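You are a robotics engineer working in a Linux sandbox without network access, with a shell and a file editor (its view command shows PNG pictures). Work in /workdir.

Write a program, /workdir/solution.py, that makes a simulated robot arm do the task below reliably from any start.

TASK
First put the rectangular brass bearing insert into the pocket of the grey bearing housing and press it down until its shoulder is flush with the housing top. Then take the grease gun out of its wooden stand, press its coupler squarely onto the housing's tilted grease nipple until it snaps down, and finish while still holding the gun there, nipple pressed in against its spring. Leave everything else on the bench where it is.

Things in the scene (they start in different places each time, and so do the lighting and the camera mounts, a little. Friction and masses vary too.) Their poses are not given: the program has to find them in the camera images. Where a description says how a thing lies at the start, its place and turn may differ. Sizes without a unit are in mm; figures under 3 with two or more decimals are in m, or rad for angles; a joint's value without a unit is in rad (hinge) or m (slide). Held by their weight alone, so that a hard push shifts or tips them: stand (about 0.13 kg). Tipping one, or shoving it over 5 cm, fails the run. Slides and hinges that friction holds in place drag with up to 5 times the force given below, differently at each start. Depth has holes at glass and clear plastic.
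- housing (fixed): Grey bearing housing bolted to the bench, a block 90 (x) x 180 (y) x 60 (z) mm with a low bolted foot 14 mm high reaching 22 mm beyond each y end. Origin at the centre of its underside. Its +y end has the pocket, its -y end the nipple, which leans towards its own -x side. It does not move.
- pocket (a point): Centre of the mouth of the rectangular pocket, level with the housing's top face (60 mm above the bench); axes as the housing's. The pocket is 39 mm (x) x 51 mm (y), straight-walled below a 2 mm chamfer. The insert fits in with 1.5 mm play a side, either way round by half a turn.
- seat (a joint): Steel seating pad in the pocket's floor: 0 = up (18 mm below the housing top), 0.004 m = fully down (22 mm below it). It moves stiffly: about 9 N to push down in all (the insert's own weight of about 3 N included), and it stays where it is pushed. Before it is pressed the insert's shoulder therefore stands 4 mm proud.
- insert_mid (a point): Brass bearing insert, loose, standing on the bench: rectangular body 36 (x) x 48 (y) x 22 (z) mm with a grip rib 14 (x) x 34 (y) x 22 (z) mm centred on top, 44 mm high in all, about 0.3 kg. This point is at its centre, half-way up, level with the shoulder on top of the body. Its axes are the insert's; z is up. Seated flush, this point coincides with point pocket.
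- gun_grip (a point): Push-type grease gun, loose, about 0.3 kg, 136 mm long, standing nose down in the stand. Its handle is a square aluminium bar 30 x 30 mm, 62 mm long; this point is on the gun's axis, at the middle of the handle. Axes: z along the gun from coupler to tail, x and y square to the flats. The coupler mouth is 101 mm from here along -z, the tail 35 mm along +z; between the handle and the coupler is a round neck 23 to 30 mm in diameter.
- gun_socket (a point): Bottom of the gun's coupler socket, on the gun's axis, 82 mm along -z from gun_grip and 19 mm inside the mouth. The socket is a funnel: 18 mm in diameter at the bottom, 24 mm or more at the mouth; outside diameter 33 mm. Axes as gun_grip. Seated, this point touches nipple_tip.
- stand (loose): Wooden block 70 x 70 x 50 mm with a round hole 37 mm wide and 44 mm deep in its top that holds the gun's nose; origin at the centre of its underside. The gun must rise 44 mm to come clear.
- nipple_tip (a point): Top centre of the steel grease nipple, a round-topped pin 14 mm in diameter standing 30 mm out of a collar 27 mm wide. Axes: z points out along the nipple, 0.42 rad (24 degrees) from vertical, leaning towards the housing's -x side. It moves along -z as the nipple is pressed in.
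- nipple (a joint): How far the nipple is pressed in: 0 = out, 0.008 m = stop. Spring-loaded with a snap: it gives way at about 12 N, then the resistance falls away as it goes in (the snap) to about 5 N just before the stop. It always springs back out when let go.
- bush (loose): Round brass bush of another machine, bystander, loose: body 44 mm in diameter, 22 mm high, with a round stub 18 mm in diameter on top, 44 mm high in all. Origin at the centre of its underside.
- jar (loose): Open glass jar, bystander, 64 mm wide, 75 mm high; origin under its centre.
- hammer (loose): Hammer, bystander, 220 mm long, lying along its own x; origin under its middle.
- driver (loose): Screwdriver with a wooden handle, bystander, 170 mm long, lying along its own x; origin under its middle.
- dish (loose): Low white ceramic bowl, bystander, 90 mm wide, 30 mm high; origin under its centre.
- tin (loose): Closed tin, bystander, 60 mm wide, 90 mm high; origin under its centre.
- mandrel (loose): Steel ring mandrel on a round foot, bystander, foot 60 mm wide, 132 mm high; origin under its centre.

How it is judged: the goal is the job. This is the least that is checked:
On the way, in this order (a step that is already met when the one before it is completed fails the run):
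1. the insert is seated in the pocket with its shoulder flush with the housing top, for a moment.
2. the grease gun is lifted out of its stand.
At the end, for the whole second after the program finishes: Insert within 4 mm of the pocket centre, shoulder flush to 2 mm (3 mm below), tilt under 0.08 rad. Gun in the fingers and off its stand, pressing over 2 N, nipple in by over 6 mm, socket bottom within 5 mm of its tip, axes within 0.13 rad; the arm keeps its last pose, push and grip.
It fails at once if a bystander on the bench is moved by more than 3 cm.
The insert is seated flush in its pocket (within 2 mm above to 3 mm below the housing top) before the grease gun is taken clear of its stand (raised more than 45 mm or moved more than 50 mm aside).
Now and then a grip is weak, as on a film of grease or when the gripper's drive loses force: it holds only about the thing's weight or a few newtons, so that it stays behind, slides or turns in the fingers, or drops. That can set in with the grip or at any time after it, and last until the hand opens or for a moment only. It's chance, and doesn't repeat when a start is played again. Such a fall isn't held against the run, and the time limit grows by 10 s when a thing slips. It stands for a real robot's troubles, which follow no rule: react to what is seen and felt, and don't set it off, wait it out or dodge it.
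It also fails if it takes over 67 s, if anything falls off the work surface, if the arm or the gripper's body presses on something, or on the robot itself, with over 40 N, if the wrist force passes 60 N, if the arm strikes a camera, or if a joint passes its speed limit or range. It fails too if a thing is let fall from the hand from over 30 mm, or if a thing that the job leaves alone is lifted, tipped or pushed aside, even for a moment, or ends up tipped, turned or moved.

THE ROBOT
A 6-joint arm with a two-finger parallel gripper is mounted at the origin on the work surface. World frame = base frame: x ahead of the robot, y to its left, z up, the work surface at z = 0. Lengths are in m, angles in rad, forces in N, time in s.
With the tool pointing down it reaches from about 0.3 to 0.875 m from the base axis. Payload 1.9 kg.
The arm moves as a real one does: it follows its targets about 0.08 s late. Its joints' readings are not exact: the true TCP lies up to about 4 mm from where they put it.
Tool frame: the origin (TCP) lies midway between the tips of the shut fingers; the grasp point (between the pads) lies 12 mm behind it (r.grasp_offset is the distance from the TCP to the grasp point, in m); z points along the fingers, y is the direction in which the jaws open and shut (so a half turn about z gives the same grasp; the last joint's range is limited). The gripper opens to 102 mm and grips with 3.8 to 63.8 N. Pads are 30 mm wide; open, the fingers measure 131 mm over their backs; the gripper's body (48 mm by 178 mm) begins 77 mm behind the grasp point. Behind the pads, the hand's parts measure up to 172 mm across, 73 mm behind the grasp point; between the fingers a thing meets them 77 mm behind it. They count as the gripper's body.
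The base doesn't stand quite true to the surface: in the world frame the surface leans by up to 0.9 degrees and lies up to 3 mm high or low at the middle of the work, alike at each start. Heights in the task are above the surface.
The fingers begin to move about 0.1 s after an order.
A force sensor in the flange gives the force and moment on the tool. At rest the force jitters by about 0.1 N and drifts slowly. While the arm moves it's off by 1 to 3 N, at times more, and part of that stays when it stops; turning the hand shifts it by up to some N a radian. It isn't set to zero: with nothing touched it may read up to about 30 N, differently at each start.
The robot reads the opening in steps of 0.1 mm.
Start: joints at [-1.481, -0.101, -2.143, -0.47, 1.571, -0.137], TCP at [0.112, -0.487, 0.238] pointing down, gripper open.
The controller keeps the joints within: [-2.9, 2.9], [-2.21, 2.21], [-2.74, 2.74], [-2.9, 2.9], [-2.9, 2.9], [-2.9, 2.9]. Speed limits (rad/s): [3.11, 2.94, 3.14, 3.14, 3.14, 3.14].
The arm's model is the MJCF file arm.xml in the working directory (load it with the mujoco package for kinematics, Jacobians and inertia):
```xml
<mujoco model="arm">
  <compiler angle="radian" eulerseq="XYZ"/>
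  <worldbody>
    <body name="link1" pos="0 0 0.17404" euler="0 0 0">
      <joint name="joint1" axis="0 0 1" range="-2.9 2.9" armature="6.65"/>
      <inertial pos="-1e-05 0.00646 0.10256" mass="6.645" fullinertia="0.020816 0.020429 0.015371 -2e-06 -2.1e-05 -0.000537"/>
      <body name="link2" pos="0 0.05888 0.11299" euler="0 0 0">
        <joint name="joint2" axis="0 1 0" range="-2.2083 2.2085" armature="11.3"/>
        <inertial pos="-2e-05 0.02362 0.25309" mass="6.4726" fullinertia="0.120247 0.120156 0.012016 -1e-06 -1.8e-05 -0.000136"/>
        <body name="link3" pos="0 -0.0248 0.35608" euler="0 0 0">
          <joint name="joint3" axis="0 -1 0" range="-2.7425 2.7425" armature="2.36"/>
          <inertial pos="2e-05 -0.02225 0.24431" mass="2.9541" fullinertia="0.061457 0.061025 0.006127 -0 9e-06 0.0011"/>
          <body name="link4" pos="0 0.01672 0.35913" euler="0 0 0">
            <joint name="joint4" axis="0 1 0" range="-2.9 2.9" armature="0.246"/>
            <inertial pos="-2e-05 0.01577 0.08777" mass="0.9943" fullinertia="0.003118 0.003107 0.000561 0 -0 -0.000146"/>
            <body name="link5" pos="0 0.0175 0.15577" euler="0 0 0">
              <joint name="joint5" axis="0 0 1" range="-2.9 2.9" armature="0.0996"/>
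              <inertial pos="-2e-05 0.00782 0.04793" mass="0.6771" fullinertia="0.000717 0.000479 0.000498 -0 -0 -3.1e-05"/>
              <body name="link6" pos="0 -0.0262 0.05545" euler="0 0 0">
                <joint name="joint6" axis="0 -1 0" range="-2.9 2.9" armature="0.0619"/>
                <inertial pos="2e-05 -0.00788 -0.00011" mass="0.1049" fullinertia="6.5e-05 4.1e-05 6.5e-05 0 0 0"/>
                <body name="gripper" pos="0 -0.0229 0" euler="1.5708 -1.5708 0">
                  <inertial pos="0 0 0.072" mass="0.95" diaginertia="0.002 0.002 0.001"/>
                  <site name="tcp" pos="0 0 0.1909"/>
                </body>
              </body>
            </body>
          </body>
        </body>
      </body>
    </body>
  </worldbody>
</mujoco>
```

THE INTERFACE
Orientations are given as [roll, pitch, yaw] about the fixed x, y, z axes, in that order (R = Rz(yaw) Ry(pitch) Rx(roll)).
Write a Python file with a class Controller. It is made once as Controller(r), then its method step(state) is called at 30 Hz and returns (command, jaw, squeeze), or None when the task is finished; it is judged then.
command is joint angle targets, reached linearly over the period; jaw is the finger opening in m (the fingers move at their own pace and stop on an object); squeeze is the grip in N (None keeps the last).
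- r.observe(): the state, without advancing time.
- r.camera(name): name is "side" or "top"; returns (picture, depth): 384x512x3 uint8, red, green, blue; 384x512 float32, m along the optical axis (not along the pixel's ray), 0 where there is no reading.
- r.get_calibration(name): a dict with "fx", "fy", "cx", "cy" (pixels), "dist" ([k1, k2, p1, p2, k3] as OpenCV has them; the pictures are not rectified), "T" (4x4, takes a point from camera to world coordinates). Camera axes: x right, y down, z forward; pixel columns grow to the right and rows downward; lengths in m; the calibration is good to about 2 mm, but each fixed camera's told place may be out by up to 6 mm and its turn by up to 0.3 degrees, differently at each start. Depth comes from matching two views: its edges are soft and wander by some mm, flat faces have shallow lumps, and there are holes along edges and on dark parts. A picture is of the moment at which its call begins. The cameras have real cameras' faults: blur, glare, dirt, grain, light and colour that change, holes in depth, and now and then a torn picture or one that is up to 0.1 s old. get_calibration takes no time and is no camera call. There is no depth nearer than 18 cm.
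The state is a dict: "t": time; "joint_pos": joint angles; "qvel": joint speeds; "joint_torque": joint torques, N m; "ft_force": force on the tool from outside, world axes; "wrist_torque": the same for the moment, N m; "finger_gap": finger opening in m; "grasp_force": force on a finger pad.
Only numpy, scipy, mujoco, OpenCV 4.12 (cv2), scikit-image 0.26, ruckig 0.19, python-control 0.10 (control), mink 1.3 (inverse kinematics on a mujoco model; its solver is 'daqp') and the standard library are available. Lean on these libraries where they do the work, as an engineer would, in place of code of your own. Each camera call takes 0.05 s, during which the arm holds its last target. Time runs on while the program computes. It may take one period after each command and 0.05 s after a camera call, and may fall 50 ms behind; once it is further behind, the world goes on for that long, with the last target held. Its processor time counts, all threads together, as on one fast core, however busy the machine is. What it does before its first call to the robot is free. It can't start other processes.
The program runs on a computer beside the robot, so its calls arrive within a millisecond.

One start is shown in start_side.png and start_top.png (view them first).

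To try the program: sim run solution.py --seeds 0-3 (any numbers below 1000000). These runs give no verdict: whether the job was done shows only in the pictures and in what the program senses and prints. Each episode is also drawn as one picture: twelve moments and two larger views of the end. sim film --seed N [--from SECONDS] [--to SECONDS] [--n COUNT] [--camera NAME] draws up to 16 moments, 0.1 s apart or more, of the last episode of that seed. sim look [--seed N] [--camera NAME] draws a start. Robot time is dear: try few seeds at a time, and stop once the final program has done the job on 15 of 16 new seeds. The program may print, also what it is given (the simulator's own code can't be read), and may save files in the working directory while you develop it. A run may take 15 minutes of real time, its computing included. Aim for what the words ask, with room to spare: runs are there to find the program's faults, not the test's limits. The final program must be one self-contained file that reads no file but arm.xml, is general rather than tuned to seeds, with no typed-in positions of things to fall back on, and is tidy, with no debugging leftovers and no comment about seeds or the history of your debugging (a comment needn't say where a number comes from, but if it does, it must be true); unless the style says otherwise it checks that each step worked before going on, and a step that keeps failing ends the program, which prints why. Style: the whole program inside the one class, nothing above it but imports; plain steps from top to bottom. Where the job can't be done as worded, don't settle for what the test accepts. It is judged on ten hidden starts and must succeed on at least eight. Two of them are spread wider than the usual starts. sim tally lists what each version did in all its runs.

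View /workdir/start_side.png

View /workdir/start_top.png

```bash
cd /workdir; ls -la; cat arm.xml; sim --help; nproc; python -V
```

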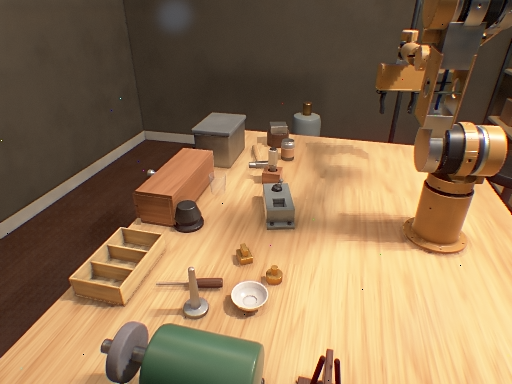

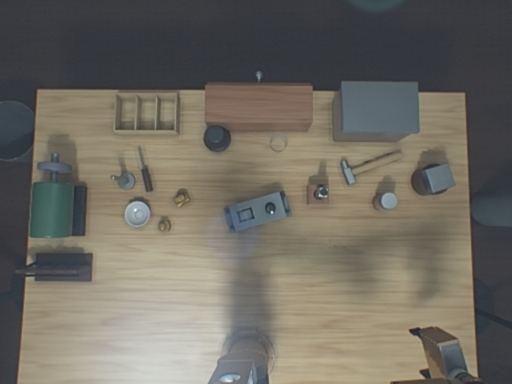

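```text
total 472
drwxr-xr-x  3 agent agent   4096 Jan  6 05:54 .
drwxr-xr-x 23 root  root    4096 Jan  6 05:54 ..
-rw-r--r--  1 agent agent   2091 Jan  1  1970 arm.xml
drwxr-xr-x  2 agent agent   4096 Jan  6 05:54 pics
-rw-r--r--  1 agent agent 256640 Jan  1  1970 start_side.png
-rw-r--r--  1 agent agent 206754 Jan  1  1970 start_top.png
<mujoco model="arm">
  <compiler angle="radian" eulerseq="XYZ"/>
  <worldbody>
    <body name="link1" pos="0 0 0.17404" euler="0 0 0">
      <joint name="joint1" axis="0 0 1" range="-2.9 2.9" armature="6.65"/>
      <inertial pos="-1e-05 0.00646 0.10256" mass="6.645" fullinertia="0.020816 0.020429 0.015371 -2e-06 -2.1e-05 -0.000537"/>
      <body name="link2" pos="0 0.05888 0.11299" euler="0 0 0">
        <joint name="joint2" axis="0 1 0" range="-2.2083 2.2085" armature="11.3"/>
        <inertial pos="-2e-05 0.02362 0.25309" mass="6.4726" fullinertia="0.120247 0.120156 0.012016 -1e-06 -1.8e-05 -0.000136"/>
        <body name="link3" pos="0 -0.0248 0.35608" euler="0 0 0">
          <joint name="joint3" axis="0 -1 0" range="-2.7425 2.7425" armature="2.36"/>
          <inertial pos="2e-05 -0.02225 0.24431" mass="2.9541" fullinertia="0.061457 0.061025 0.006127 -0 9e-06 0.0011"/>
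          <body name="link4" pos="0 0.01672 0.35913" euler="0 0 0">
            <joint name="joint4" axis="0 1 0" range="-2.9 2.9" armature="0.246"/>
            <inertial pos="-2e-05 0.01577 0.08777" mass="0.9943" fullinertia="0.003118 0.003107 0.000561 0 -0 -0.000146"/>
            <body name="link5" pos="0 0.0175 0.15577" euler="0 0 0">
              <joint name="joint5" axis="0 0 1" range="-2.9 2.9" armature="0.0996"/>
              <inertial pos="-2e-05 0.00782 0.04793" mass="0.6771" fullinertia="0.000717 0.000479 0.000498 -0 -0 -3.1e-05"/>
              <body name="link6" pos="0 -0.0262 0.05545" euler="0 0 0">
                <joint name="joint6" axis="0 -1 0" range="-2.9 2.9" armature="0.0619"/>
                <inertial pos="2e-05 -0.00788 -0.00011" mass="0.1049" fullinertia="6.5e-05 4.1e-05 6.5e-05 0 0 0"/>
                <body name="gripper" pos="0 -0.0229 0" euler="1.5708 -1.5708 0">
                  <inertial pos="0 0 0.072" mass="0.95" diaginertia="0.002 0.002 0.001"/>
                  <site name="tcp" pos="0 0 0.1909"/>
                </body>
              </body>
            </body>
          </body>
        </body>
      </body>
    </body>
  </worldbody>
</mujoco>usage: sim [-h] {run,look,film,tally} ...

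positional arguments:
  {run,look,film,tally}

options:
  -h, --help            show this help message and exit
4
Python 3.13.15
```

```bash
cd /workdir; sim run --help; sim look --help; sim film --help; sim tally --help; ls pics; python -c "import matplotlib; print(matplotlib.__version__)"; pip list 2>/dev/null
```

```text
usage: sim run [-h] [--seeds SEEDS] [--film] program

positional arguments:
  program

options:
  -h, --help     show this help message and exit
  --seeds SEEDS
  --film
usage: sim look [-h] [--seed SEED] [--camera CAMERA]

options:
  -h, --help       show this help message and exit
  --seed SEED
  --camera CAMERA
usage: sim film [-h] [--seed SEED] [--from START] [--to STOP] [--n N]
                [--camera CAMERA]

options:
  -h, --help       show this help message and exit
  --seed SEED
  --from START
  --to STOP
  --n N
  --camera CAMERA
usage: sim tally [-h] [program]

positional arguments:
  program

options:
  -h, --help  show this help message and exit
3.11.2
```

```bash
cd /workdir; mkdir -p data dev; cat > dev/cap.py <<'E'
import numpy as np, pickle, time, os
class Controller:
    def __init__(s, r):
        s.r=r
    def step(s, st):
        r=s.r
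        d={'state':st}
        for n in ('top','side'):
            d[n]=dict(cal=r.get_calibration(n), fr=[])
        for i in range(6):
            for n in ('top','side'):
                d[n]['fr'].append(r.camera(n))
        k=len([f for f in os.listdir('data') if f.startswith('cap')])
        pickle.dump(d,open('data/cap%02d.pkl'%k,'wb'))
        print(k, st, d['top']['cal'], d['side']['cal'], r.grasp_offset, [a for a in dir(r) if a[0]!='_'])
        return None
E
time sim run dev/cap.py --seeds 0-0; ls data pics
```

```text
seed 0: ran (2.01 s, 0.11 s of it while the program computed)
  peaks (forces smoothed over 0.04 s; joint_speed as a share of its limit): {'wrist_N': 0.02, 'joint_speed': 0.0}
  printed:
    0 {'t': 0.0, 'joint_pos': array([-1.48101037, -0.10090728, -2.14261671, -0.46978967,  1.57079786,
           -0.13702012]), 'qvel': array([ 9.00726240e-04, -6.37650583e-04, -1.99051768e-03, -4.93543757e-04,
           -1.66796125e-03, -9.72867110e-05]), 'joint_torque': array([ 1.32883721e-01, -1.54193830e+01,  2.11725500e+01, -4.55326814e+00,
           -3.75267697e-03,  1.93543630e-02]), 'ft_force': array([  5.15915172,   9.69570178, -16.226254  ]), 'wrist_torque': array([ 0.33992853, -0.02129114,  0.09649152]), 'grasp_force': 0.0, 'finger_gap': 0.10196999999999999} {'fx': 342.1653333333333, 'fy': 342.1653333333333, 'cx': 255.5, 'cy': 191.5, 'dist': array([-0.05,  0.06,  0.  ,  0.  ,  0.  ]), 'T': array([[-0.00734324, -0.99836232,  0.05673407,  0.4978171 ],
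           [-0.99997174,  0.00723996, -0.00202583, -0.01608895],
           [ 0.00161176, -0.05674735, -0.99838727,  1.22663375],
           [ 0.        ,  0.        ,  0.        ,  1.        ]])} {'fx': 345.69066666666663, 'fy': 345.25333333333333, 'cx': 259.22266666666667, 'cy': 191.72933333333333, 'dist': array([-0.0562 ,  0.06441,  0.0006 ,  0.00081, -0.02084]), 'T': array([[-0.97629956, -0.120642  ,  0.17967935,  0.35782103],
           [-0.21511475,  0.44976475, -0.86685484,  0.97783256],
           [ 0.02376566, -0.88496168, -0.46505701,  0.61802732],
           [ 0.        ,  0.        ,  0.        ,  1.        ]])} 0.0115 ['Unreachable', 'camera', 'get_calibration', 'grasp_offset', 'observe']
1 run
data:
cap00.pkl

pics:

real	0m24.011s
user	0m0.060s
sys	0m0.000s
```

```bash
cd /workdir; time sim run dev/cap.py --seeds 1-11 | grep -E "^seed|T'|^ +\[" | cut -c1-200 | head -30; ls data pics
```

```text
seed 1: ran (1.9 s)
             0.04980708,   0.0451025 ]), 'ft_force': array([ 1.38301816, -9.40018635, -4.1883948 ]), 'wrist_torque': array([ 0.03243091, -0.00456759,  0.03749894]), 'grasp_force': 0.0, 'finger_gap': 0
           [-0.99979308,  0.02029992,  0.00130821, -0.00552885],
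           [-0.00265914, -0.06666536, -0.99777185,  1.24781554],
           [ 0.        ,  0.        ,  0.        ,  1.        ]])} {'fx': 345.69066666666663, 'fy': 345.25333333333333, 'cx': 259.22266666666667, 'cy': 191.72933333333333, 'dist': array([-0.0562 ,  0.
           [-0.19183114,  0.46616498, -0.86364983,  0.99215296],
           [-0.01326416, -0.8811442 , -0.47266158,  0.63245668],
           [ 0.        ,  0.        ,  0.        ,  1.        ]])} 0.0115 ['Unreachable', 'camera', 'get_calibration', 'grasp_offset', 'observe']
seed 2: ran (1.9 s)
            6.45297883e-04, -3.49468159e-02]), 'ft_force': array([ -0.387705  ,  -3.45298163, -13.96671211]), 'wrist_torque': array([ 0.05441746, -0.2137497 ,  0.05288956]), 'grasp_force': 0.0, 'finge
           [-0.99957934, -0.01628928, -0.02399601,  0.01142335],
           [ 0.02496055, -0.06184865, -0.99777338,  1.25305867],
           [ 0.        ,  0.        ,  0.        ,  1.        ]])} {'fx': 345.69066666666663, 'fy': 345.25333333333333, 'cx': 259.22266666666667, 'cy': 191.72933333333333, 'dist': array([-0.0562 ,  0.
           [-0.21997006,  0.4662207 , -0.85688472,  0.99607138],
           [ 0.00947351, -0.87733732, -0.47978065,  0.65423998],
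           [ 0.        ,  0.        ,  0.        ,  1.        ]])} 0.0115 ['Unreachable', 'camera', 'get_calibration', 'grasp_offset', 'observe']
seed 3: ran (2.02 s, 0.12 s of it while the program computed)
            2.35171650e-02, -6.98384928e-03]), 'ft_force': array([4.62415491, 0.09434284, 0.6524269 ]), 'wrist_torque': array([-0.01262899, -0.05781424,  0.04467777]), 'grasp_force': 0.0, 'finger_gap'
           [-0.99967769, -0.02302641,  0.01069081, -0.00537541],
           [-0.00994718, -0.03217079, -0.99943289,  1.25387227],
           [ 0.        ,  0.        ,  0.        ,  1.        ]])} {'fx': 345.69066666666663, 'fy': 345.25333333333333, 'cx': 259.22266666666667, 'cy': 191.72933333333333, 'dist': array([-0.0562 ,  0.
           [-0.20906505,  0.42800513, -0.879263  ,  1.00168645],
           [ 0.01529907, -0.89759067, -0.44056433,  0.61887319],
           [ 0.        ,  0.        ,  0.        ,  1.        ]])} 0.0115 ['Unreachable', 'camera', 'get_calibration', 'grasp_offset', 'observe']
seed 4: ran (1.9 s)
            -0.04270088,  -0.02655633]), 'ft_force': array([-11.6365582 ,  -1.07599433,  -3.46083074]), 'wrist_torque': array([-0.0575994 ,  0.3211306 ,  0.11109479]), 'grasp_force': 0.0, 'finger_gap'
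           [-0.99980333, -0.01080764,  0.01662841, -0.01863374],
           [-0.01582476, -0.0706134 , -0.99737823,  1.25118957],
           [ 0.        ,  0.        ,  0.        ,  1.        ]])} {'fx': 345.69066666666663, 'fy': 345.25333333333333, 'cx': 259.22266666666667, 'cy': 191.72933333333333, 'dist': array([-0.0562 ,  0.
           [-0.17354113,  0.47358651, -0.86348092,  0.9650013 ],
data:
cap00.pkl
cap01.pkl
cap02.pkl
cap03.pkl
cap04.pkl
cap05.pkl
cap06.pkl
cap07.pkl
cap08.pkl
cap09.pkl
cap10.pkl
cap11.pkl

pics:

real	0m57.130s
user	0m0.055s
sys	0m0.024s
```

```bash
cd /workdir; cat > dev/v1.py <<'E'
import pickle,numpy as np,cv2
ims=[];sd=[]
for k in range(12):
    d=pickle.load(open('data/cap%02d.pkl'%k,'rb'))
    ims.append(d['top']['fr'][0][0][60:330,:,::-1]); sd.append(d['side']['fr'][0][0][70:,40:440,::-1])
cv2.imwrite('pics/a.png',np.vstack([np.hstack(ims[i*3:i*3+3]) for i in range(4)]))
cv2.imwrite('pics/b.png',np.vstack([np.hstack(sd[i*4:i*4+4]) for i in range(3)]))
E
python dev/v1.py
```

View /workdir/pics/a.png

View /workdir/pics/b.png

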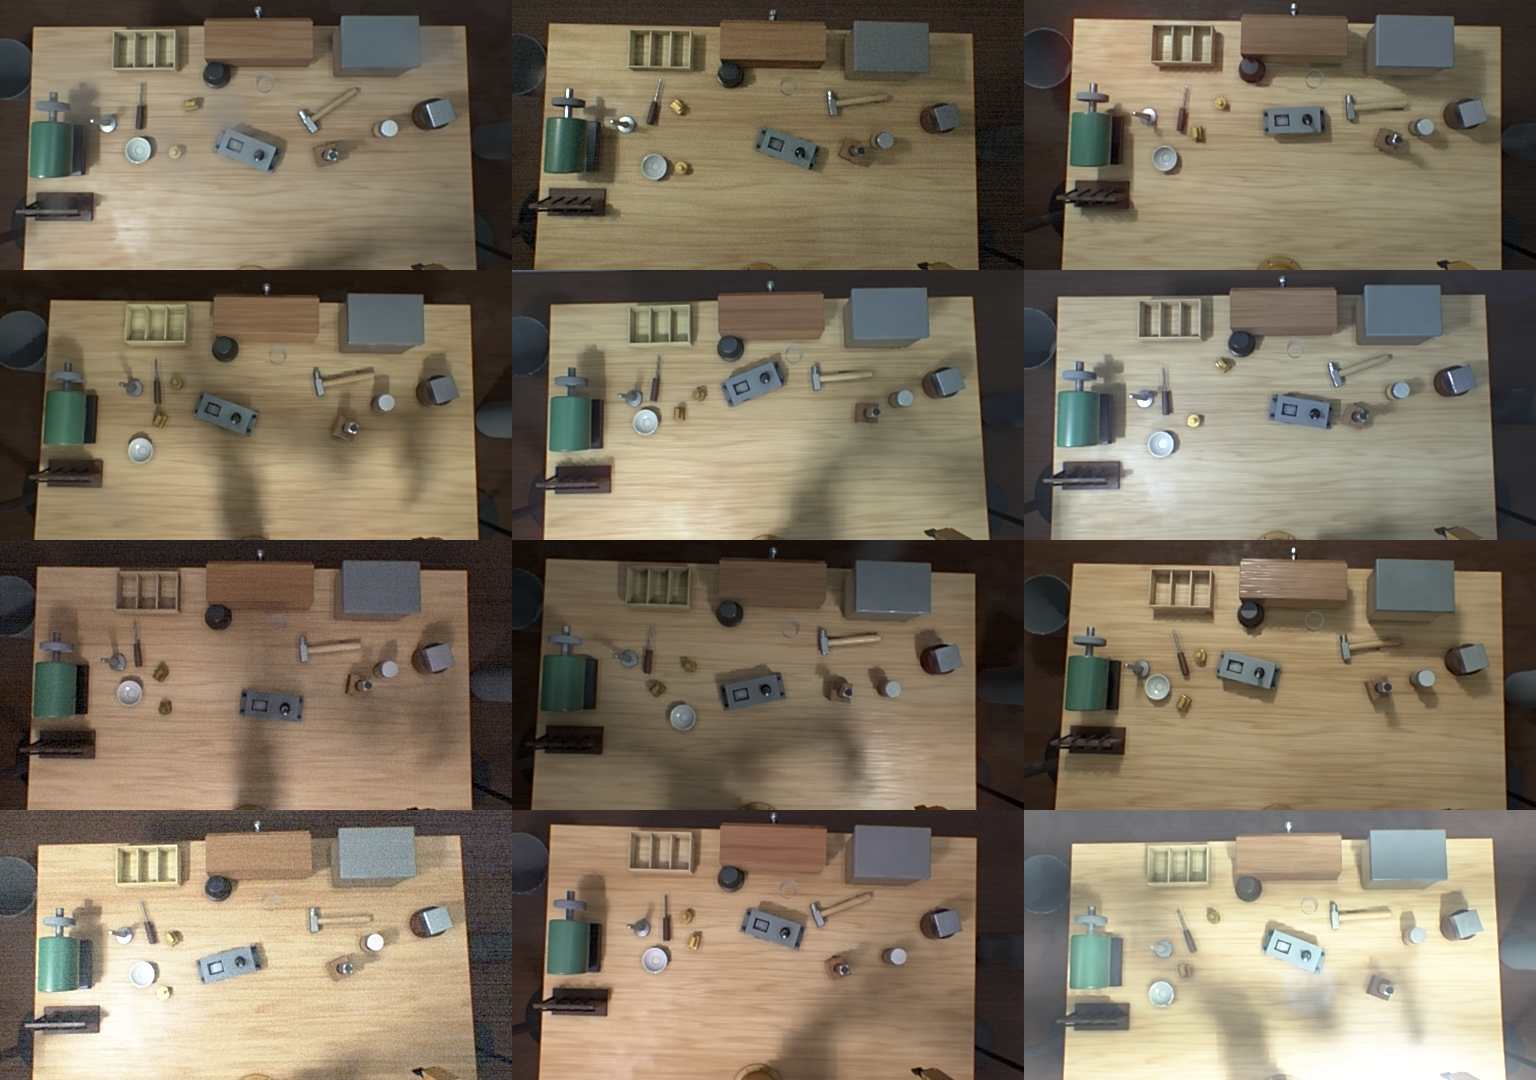

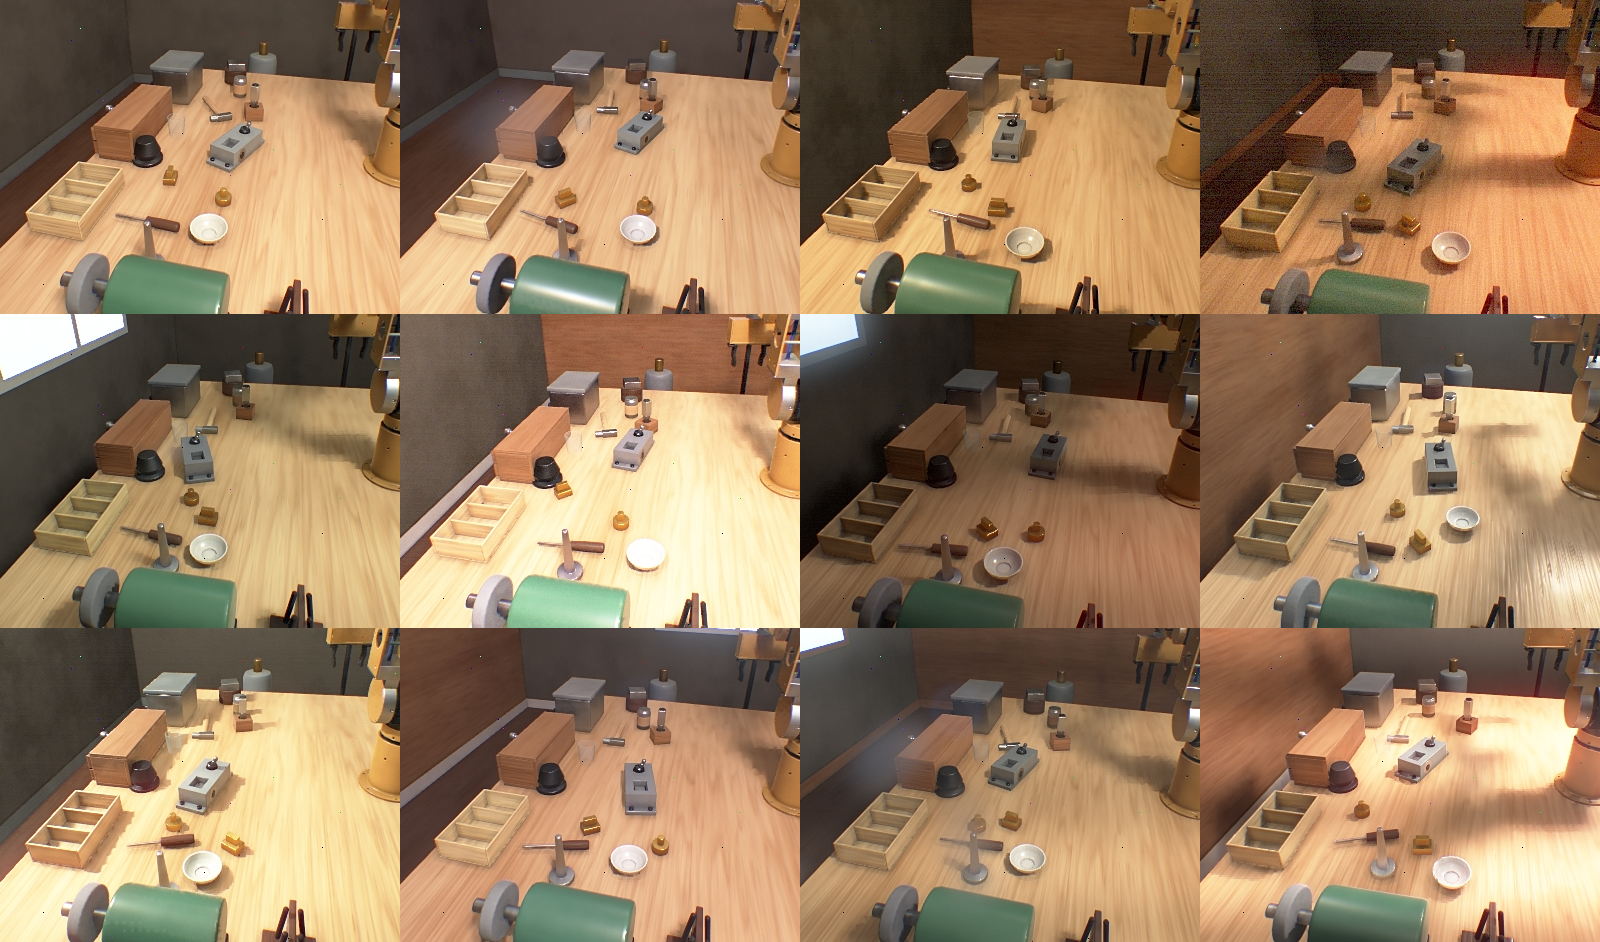

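```bash
cd /workdir; cat > dev/common.py <<'E'
import pickle,numpy as np,cv2
def load(k): return pickle.load(open('/workdir/data/cap%02d.pkl'%k,'rb'))
def rays(c):
    K=np.array([[c['fx'],0,c['cx']],[0,c['fy'],c['cy']],[0,0,1]])
    u,v=np.meshgrid(np.arange(512.),np.arange(384.))
    n=cv2.undistortPoints(np.stack([u,v],-1).reshape(-1,1,2),K,np.array(c['dist'])).reshape(384,512,2)
    return np.dstack([n,np.ones((384,512))])
def cloud(d,name,idx=None):
    c=d[name]['cal'];fr=d[name]['fr']
    if idx is not None: fr=[fr[i] for i in idx]
    D=np.array([f[1] for f in fr]);D[D==0]=np.nan
    import warnings;warnings.simplefilter('ignore')
    D=np.nanmedian(D,0)
    P=(rays(c)*D[...,None])@c['T'][:3,:3].T+c['T'][:3,3]
    return P,np.median([f[0] for f in fr],0).astype(np.uint8)
def plane(P):
    m=(P[...,0]>.25)&(P[...,0]<.8)&(abs(P[...,1])<.5)&(abs(P[...,2])<.03)
    Q=P[m];A=np.c_[Q[:,:2],np.ones(len(Q))];w=np.ones(len(Q),bool)
    for t in (.01,.006,.004,.004):
        c=np.linalg.lstsq(A[w],Q[w,2],rcond=None)[0];r=Q[:,2]-A@c;w=abs(r)<t
    return c,r[w].std()
E
cat > dev/v2.py <<'E'
from common import *
import matplotlib;matplotlib.use('Agg');import matplotlib.pyplot as plt
for k in range(12):
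    d=load(k)
    for n in('top','side'):
        P,I=cloud(d,n);c,s=plane(P);P1,_=cloud(d,n,[0]);print(k,n,np.round([c[0],c[1],c@[.55,0,1]],4),round(s,4),round(plane(P1)[1],4),end=' | ')
    print()
d=load(0)
fig,ax=plt.subplots(3,2,figsize=(18,14))
for j,n in enumerate(('top','side')):
    for i,idx in enumerate(([0],None)):
        P,I=cloud(d,n,idx);c,s=plane(P);H=P[...,2]-P[...,:2]@c[:2]-c[2]
        sl=np.s_[130:260,100:420] if n=='top' else np.s_[130:330,150:350]
        ax[i,j].imshow(H[sl],vmin=-.01,vmax=.1,cmap='turbo',interpolation='nearest')
    ax[2,j].imshow(I[sl])
plt.tight_layout();plt.savefig('pics/a.png')
E
python dev/v2.py
```

View /workdir/pics/a.png

```text
0 top [-0.0066  0.0021 -0.0006] 0.0015 0.002 | 0 side [-0.0105  0.0031 -0.0084] 0.0014 0.0018 | 
1 top [-0.0027  0.0009  0.0029] 0.0016 0.002 | 1 side [-0.0018  0.003  -0.0034] 0.0015 0.0019 | 
2 top [-0.0071 -0.0025 -0.0036] 0.0016 0.002 | 2 side [-0.0046 -0.0048  0.0039] 0.0014 0.0018 | 
3 top [-0.0079  0.0004 -0.0031] 0.0016 0.002 | 3 side [-0.0086  0.0034 -0.0081] 0.0014 0.0018 | 
4 top [-0.0079  0.0056 -0.0026] 0.0015 0.002 | 4 side [-0.0083 -0.0007 -0.0027] 0.0015 0.0018 | 
5 top [-0.0065  0.0016 -0.0072] 0.0015 0.002 | 5 side [-0.0049  0.0037 -0.004 ] 0.0015 0.0019 | 
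6 top [-0.0057 -0.0038 -0.0012] 0.0015 0.002 | 6 side [-0.0035  0.0001  0.0021] 0.0014 0.0018 | 
7 top [-0.0061  0.0006  0.0013] 0.0015 0.002 | 7 side [-0.0083 -0.0024 -0.0008] 0.0014 0.0018 | 
8 top [-0.0025 -0.     -0.0034] 0.0015 0.002 | 8 side [-0.0063  0.0004 -0.0035] 0.0015 0.0018 | 
9 top [-0.0059  0.0005 -0.0011] 0.0016 0.002 | 9 side [-0.0099  0.0051 -0.012 ] 0.0015 0.0019 | 
10 top [-0.007   0.0044 -0.0029] 0.0016 0.002 | 10 side [-0.0082  0.0036 -0.0031] 0.0014 0.0019 | 
11 top [-0.0096 -0.0002 -0.0035] 0.0016 0.002 | 11 side [-0.0068  0.0027 -0.0004] 0.0014 0.0018 |
```

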